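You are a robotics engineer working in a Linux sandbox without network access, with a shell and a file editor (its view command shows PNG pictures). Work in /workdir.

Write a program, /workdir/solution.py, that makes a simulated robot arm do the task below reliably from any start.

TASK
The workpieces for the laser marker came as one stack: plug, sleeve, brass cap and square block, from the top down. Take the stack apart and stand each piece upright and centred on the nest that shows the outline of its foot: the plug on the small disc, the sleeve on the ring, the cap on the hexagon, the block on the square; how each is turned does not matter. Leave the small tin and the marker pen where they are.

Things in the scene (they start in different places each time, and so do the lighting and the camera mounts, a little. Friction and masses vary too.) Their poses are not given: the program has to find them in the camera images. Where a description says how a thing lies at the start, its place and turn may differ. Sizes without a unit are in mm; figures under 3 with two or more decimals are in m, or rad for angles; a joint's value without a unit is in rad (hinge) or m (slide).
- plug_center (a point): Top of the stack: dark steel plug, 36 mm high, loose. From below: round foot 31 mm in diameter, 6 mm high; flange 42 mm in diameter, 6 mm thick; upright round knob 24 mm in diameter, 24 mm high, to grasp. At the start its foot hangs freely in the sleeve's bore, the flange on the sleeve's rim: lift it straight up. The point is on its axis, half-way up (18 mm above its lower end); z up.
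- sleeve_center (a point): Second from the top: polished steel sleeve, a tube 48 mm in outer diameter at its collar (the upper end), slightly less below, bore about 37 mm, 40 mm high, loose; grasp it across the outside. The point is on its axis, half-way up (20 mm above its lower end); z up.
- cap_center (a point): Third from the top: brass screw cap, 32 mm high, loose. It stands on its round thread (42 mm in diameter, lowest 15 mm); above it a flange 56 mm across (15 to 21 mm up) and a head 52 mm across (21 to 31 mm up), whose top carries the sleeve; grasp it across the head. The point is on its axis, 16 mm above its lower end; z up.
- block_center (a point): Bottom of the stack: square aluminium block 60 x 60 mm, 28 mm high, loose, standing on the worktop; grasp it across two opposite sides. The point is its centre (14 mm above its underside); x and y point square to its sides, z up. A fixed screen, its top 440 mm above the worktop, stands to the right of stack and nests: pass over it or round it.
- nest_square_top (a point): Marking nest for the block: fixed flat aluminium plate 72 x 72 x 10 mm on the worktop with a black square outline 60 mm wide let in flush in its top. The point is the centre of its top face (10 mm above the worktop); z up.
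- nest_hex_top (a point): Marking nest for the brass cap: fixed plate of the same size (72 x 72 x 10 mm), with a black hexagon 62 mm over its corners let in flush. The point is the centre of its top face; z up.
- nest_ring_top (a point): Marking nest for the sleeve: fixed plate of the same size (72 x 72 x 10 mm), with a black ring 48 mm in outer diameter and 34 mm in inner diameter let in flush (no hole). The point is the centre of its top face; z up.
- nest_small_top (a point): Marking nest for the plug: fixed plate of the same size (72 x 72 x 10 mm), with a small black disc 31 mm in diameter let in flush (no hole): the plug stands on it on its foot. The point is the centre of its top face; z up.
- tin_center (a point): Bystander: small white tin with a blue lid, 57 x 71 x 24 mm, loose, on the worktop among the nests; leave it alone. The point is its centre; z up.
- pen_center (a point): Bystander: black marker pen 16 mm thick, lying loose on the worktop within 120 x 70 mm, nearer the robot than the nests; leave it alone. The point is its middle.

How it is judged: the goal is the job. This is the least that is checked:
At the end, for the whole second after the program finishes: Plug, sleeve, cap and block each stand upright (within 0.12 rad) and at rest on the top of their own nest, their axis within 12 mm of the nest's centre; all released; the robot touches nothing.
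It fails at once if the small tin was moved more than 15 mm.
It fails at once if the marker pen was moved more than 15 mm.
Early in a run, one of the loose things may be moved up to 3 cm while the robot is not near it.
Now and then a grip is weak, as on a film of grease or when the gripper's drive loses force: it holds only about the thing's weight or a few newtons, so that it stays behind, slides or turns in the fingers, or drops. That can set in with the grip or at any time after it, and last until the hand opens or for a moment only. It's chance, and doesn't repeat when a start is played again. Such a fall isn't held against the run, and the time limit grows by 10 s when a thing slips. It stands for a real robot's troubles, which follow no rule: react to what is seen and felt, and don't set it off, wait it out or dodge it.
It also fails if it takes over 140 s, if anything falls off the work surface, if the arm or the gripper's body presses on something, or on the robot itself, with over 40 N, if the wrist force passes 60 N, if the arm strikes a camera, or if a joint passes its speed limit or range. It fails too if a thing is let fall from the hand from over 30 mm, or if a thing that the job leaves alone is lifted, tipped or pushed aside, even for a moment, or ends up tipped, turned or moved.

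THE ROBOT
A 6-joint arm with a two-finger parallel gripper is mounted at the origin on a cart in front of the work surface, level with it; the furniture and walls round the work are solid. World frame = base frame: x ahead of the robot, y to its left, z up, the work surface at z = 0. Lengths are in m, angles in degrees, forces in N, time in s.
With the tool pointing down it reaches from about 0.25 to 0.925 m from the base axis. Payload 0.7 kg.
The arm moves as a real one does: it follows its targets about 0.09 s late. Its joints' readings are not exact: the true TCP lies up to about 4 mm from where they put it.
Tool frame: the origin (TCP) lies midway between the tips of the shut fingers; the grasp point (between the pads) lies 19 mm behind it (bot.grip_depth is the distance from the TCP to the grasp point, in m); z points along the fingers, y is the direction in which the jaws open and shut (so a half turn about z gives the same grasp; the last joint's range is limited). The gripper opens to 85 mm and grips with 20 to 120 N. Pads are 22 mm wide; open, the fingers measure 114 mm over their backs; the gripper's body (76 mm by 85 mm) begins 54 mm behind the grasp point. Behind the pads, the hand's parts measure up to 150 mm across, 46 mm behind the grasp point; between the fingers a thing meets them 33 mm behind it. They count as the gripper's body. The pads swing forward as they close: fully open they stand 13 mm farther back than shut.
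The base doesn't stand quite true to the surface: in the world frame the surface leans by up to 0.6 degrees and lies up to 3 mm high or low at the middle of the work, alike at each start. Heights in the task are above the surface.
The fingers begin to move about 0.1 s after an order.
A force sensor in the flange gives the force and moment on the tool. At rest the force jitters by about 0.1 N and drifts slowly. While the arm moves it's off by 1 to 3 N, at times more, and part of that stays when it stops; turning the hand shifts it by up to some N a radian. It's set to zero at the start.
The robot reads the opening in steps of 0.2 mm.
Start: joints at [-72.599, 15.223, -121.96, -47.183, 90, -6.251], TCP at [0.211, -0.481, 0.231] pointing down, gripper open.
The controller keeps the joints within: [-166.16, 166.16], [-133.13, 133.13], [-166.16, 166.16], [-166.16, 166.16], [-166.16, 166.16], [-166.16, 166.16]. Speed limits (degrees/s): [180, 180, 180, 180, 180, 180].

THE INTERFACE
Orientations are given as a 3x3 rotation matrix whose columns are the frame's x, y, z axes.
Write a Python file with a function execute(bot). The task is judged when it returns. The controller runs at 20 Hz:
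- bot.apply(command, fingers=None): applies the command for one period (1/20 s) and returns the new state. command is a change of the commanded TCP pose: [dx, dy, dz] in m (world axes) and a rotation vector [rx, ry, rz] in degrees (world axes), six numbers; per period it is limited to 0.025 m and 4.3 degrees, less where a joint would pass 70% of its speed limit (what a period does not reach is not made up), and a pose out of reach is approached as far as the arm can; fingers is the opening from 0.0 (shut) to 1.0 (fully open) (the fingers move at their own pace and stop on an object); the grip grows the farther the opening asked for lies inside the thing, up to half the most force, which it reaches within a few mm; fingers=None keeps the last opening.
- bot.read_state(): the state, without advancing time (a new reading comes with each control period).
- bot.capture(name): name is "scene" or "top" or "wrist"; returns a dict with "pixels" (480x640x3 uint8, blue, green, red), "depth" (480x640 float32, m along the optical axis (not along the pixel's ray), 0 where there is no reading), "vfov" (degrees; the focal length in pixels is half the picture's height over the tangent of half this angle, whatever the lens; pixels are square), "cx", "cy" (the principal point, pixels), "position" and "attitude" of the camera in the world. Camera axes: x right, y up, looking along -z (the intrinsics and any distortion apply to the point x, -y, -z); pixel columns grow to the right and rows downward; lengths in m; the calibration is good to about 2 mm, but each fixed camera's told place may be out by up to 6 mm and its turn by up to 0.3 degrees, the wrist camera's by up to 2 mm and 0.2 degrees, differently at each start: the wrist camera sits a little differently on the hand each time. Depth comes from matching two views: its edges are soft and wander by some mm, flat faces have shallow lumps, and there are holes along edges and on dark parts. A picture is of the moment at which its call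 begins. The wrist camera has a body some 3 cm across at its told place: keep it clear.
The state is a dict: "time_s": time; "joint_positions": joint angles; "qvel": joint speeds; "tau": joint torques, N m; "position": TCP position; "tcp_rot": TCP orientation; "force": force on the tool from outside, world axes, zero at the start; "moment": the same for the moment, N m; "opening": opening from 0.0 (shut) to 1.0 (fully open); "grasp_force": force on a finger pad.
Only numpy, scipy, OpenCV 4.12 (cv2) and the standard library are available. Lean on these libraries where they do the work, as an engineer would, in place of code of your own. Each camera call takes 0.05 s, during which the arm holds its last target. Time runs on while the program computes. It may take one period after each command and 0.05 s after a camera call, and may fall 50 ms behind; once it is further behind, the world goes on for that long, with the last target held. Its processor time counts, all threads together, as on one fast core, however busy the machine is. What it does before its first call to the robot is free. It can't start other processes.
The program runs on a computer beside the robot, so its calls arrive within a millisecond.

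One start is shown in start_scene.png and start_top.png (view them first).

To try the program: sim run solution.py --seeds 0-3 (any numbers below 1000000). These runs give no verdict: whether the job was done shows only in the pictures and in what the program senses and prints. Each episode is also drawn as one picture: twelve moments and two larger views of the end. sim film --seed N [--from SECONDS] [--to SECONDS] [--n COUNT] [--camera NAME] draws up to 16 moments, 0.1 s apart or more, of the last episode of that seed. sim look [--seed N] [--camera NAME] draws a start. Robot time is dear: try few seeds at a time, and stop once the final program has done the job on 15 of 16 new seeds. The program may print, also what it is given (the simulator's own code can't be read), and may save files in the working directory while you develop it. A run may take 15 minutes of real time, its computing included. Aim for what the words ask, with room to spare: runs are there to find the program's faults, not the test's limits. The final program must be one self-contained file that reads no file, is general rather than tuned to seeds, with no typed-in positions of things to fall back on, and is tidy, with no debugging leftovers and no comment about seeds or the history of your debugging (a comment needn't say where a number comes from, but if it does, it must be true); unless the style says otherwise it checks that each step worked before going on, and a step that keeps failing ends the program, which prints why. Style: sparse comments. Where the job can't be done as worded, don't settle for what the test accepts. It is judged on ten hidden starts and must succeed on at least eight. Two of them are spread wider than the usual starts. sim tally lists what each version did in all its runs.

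View /workdir/start_scene.png

View /workdir/start_top.png

```bash
cd /workdir; ls -la; sim --help; sim run --help; nproc; python3 -V
```

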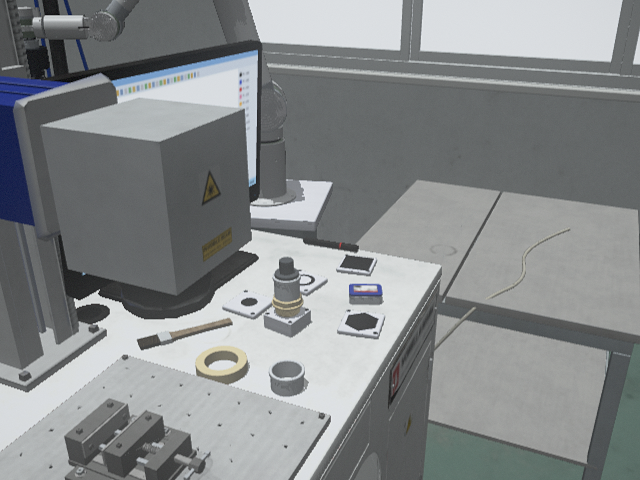

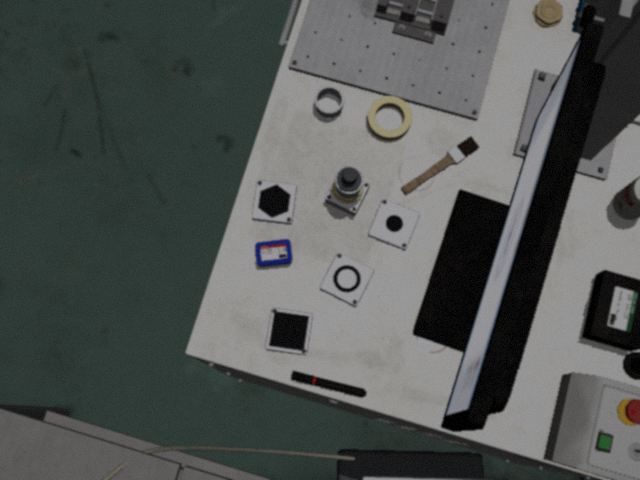

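```text
total 928
drwxr-xr-x  3 agent agent   4096 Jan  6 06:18 .
drwxr-xr-x 23 root  root    4096 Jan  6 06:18 ..
drwxr-xr-x  2 agent agent   4096 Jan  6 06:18 pics
-rw-r--r--  1 agent agent 429296 Jan  1  1970 start_scene.png
-rw-r--r--  1 agent agent 506809 Jan  1  1970 start_top.png
usage: sim [-h] {run,look,film,tally} ...

positional arguments:
  {run,look,film,tally}

options:
  -h, --help            show this help message and exit
usage: sim run [-h] [--seeds SEEDS] [--film] program

positional arguments:
  program

options:
  -h, --help     show this help message and exit
  --seeds SEEDS
  --film
4
Python 3.13.15
```

```bash
cd /workdir; mkdir -p d; cat > probe.py <<'E'
import numpy as np, pickle, time, os
def execute(bot):
    s=bot.read_state(); print(s, bot.grip_depth, [a for a in dir(bot) if a[0]!='_'])
    out={n:bot.capture(n) for n in ("top","scene","wrist")}
    out['s']=s
    for n in ("top","scene","wrist"):
        print(n,{k:v for k,v in out[n].items() if k not in('pixels','depth')})
    k=len(os.listdir('/workdir/d'))
    pickle.dump(out,open(f'/workdir/d/p{k}_{os.getpid()}.pkl','wb'))
E
sim run probe.py --seeds 0-1; ls d pics; sim look --help; sim tally
```

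```text
seed 0: ran (1.45 s)
  peaks (forces smoothed over 0.04 s; joint_speed as a share of its limit): {'wrist_N': 0.02, 'joint_speed': 0.0}
  printed:
    {'time_s': 0.0, 'joint_positions': array([ -72.59961003,   15.25295445, -121.98625252,  -47.16227714,
             90.00023298,   -6.25115241]), 'qvel': array([ 0.09130858, -0.05187271, -0.18066735, -0.08936572, -0.15788005,
           -0.00394669]), 'tau': array([ 3.01732491e-02, -1.69004102e+01,  1.13183013e+01, -2.52841251e+00,
           -5.47599904e-03,  8.16075474e-03]), 'position': array([ 0.21051581, -0.48059746,  0.23078885]), 'tcp_rot': array([[ 4.01172948e-01, -9.16002242e-01, -3.97644166e-04],
           [-9.16001357e-01, -4.01173117e-01,  1.28245109e-03],
           [-1.33425223e-03, -1.50242090e-04, -9.99999099e-01]]), 'force': array([0., 0., 0.]), 'moment': array([-4.96448958e-05, -6.98519544e-04,  4.22541737e-04]), 'grasp_force': 0.0, 'opening': 1.0003747072599531} 0.0187 ['PlanningError', 'apply', 'capture', 'grip_depth', 'read_state']
    top {'vfov': 32.88987298693772, 'cx': 316.2811987381051, 'cy': 229.43191380618984, 'position': array([0.25583361, 0.27362645, 1.37888018]), 'attitude': array([[-0.00435664,  0.97705699, -0.21293344],
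           [-0.99995921, -0.00257193,  0.00865784],
           [ 0.00791156,  0.21296248,  0.97702835]])}
    scene {'vfov': 42.112911443450564, 'cx': 326.3758034350965, 'cy': 246.022733936415, 'position': array([1.55769732, 0.40011495, 0.58734842]), 'attitude': array([[-0.14249418, -0.41690006,  0.89771362],
           [ 0.98945043, -0.03604539,  0.14031602],
           [-0.02613932,  0.90823734,  0.4176382 ]])}
    wrist {'vfov': 59.70937166939509, 'cx': 315.94090946412655, 'cy': 235.64127942365295, 'position': array([ 0.26224067, -0.54480522,  0.37381359]), 'attitude': array([[-9.15820501e-01,  3.81026241e-01,  1.26853510e-01],
           [-4.01586968e-01, -8.68262185e-01, -2.91287976e-01],
           [-8.46256746e-04, -3.17710216e-01,  9.48187483e-01]])}
seed 1: ran (1.45 s)
  peaks (forces smoothed over 0.04 s; joint_speed as a share of its limit): {'wrist_N': 0.02, 'joint_speed': 0.0}
  printed:
    {'time_s': 0.0, 'joint_positions': array([ -72.59950933,   15.25304674, -121.98639296,  -47.16237738,
             90.00026143,   -6.25088604]), 'qvel': array([-0.0255579 ,  0.03051001, -0.15574174, -0.02606361,  0.16732288,
            0.14351196]), 'tau': array([  0.034699  , -16.92777734,  11.32863059,  -2.52531314,
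             0.0175862 ,   0.0192476 ]), 'position': array([ 0.21051651, -0.48059629,  0.23078732]), 'tcp_rot': array([[ 4.01170299e-01, -9.16003402e-01, -3.97864158e-04],
           [-9.16002514e-01, -4.01170468e-01,  1.28480546e-03],
           [-1.33649752e-03, -1.50981220e-04, -9.99999095e-01]]), 'force': array([0., 0., 0.]), 'moment': array([0.00809624, 0.00539718, 0.00305075]), 'grasp_force': 0.0, 'opening': 1.0003747072599531} 0.0187 ['PlanningError', 'apply', 'capture', 'grip_depth', 'read_state']
    top {'vfov': 32.88987298693772, 'cx': 316.2811987381051, 'cy': 229.43191380618984, 'position': array([0.25562456, 0.26290525, 1.37446939]), 'attitude': array([[-0.01901236,  0.98180145, -0.18895622],
           [-0.99976905, -0.016775  ,  0.01343302],
           [ 0.01001881,  0.18916797,  0.98189363]])}
    scene {'vfov': 42.112911443450564, 'cx': 326.3758034350965, 'cy': 246.022733936415, 'position': array([1.57385971, 0.41851791, 0.58994449]), 'attitude': array([[-0.15163658, -0.4348187 ,  0.88765931],
           [ 0.98841926, -0.06142916,  0.13875816],
           [-0.00580647,  0.89842037,  0.43909809]])}
    wrist {'vfov': 59.70937166939509, 'cx': 315.94090946412655, 'cy': 235.64127942365295, 'position': array([ 0.26223987, -0.54480543,  0.37381298]), 'attitude': array([[-9.15820501e-01,  3.81026241e-01,  1.26853510e-01],
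           [-4.01586968e-01, -8.68262185e-01, -2.91287976e-01],
           [-8.46256746e-04, -3.17710216e-01,  9.48187483e-01]])}
2 run
d:
p0_854.pkl
p1_853.pkl

pics:
usage: sim look [-h] [--seed SEED] [--camera CAMERA]

options:
  -h, --help       show this help message and exit
  --seed SEED
  --camera CAMERA
version 1, probe.py: 2 runs, on seeds 0-1; peak wrist force 0 N, highest fall 0 mm, largest shift of a thing to be left alone 0 mm
The program as it stands hasn't run.
```

```bash
cd /workdir; cat > viz.py <<'E'
import numpy as np, cv2, pickle, sys
def cloud(c):
    d=c['depth'];h,w=d.shape;f=h/2/np.tan(np.radians(c['vfov'])/2)
    u,v=np.meshgrid(np.arange(w),np.arange(h))
    P=np.stack([(u-c['cx'])/f*d,-(v-c['cy'])/f*d,-d],-1)
    P=P@np.array(c['attitude']).T+c['position'];P[d==0]=np.nan
    return P
def col(z,a,b):
    im=cv2.applyColorMap(np.clip(np.nan_to_num((z-a)/(b-a))*255,0,255).astype('u1'),cv2.COLORMAP_TURBO);im[np.isnan(z)]=0;return im
E
cat > v1.py <<'E'
from viz import *
import glob
fs=sorted(glob.glob('d/p*'))
rows=[]
for f in fs:
    o=pickle.load(open(f,'rb'))
    c=o['top'];P=cloud(c)
    rows.append(np.hstack([c['pixels'],col(P[...,2],-.01,.04),col(P[...,2],-.02,.6)]))
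cv2.imwrite('a.png',np.vstack(rows))
o=pickle.load(open(fs[0],'rb'))
# height map
H=np.full((700,700),np.nan)
for n in('top','scene','wrist'):
    P=cloud(o[n]).reshape(-1,3);P=P[np.isfinite(P[:,0])]
    i=((1.2-P[:,0])/.002).astype(int);j=((.7-P[:,1])/.002).astype(int);m=(i>=0)&(i<700)&(j>=0)&(j<700)
    np.fmax.at(H,(i[m],j[m]),P[m,2])
im=col(H,-.05,.7)
for k in range(0,700,50):
    cv2.line(im,(k,0),(k,699),(90,90,90));cv2.line(im,(0,k),(699,k),(90,90,90))
    cv2.putText(im,'%.1f'%(.7-k*.002),(k,12),0,.4,(255,255,255));cv2.putText(im,'%.1f'%(1.2-k*.002),(0,k),0,.4,(255,255,255))
cv2.imwrite('b.png',np.hstack([im,np.vstack([o['wrist']['pixels'],np.zeros((220,640,3),'u1')])]))
E
python3 v1.py
```

View /workdir/a.png

View /workdir/b.png

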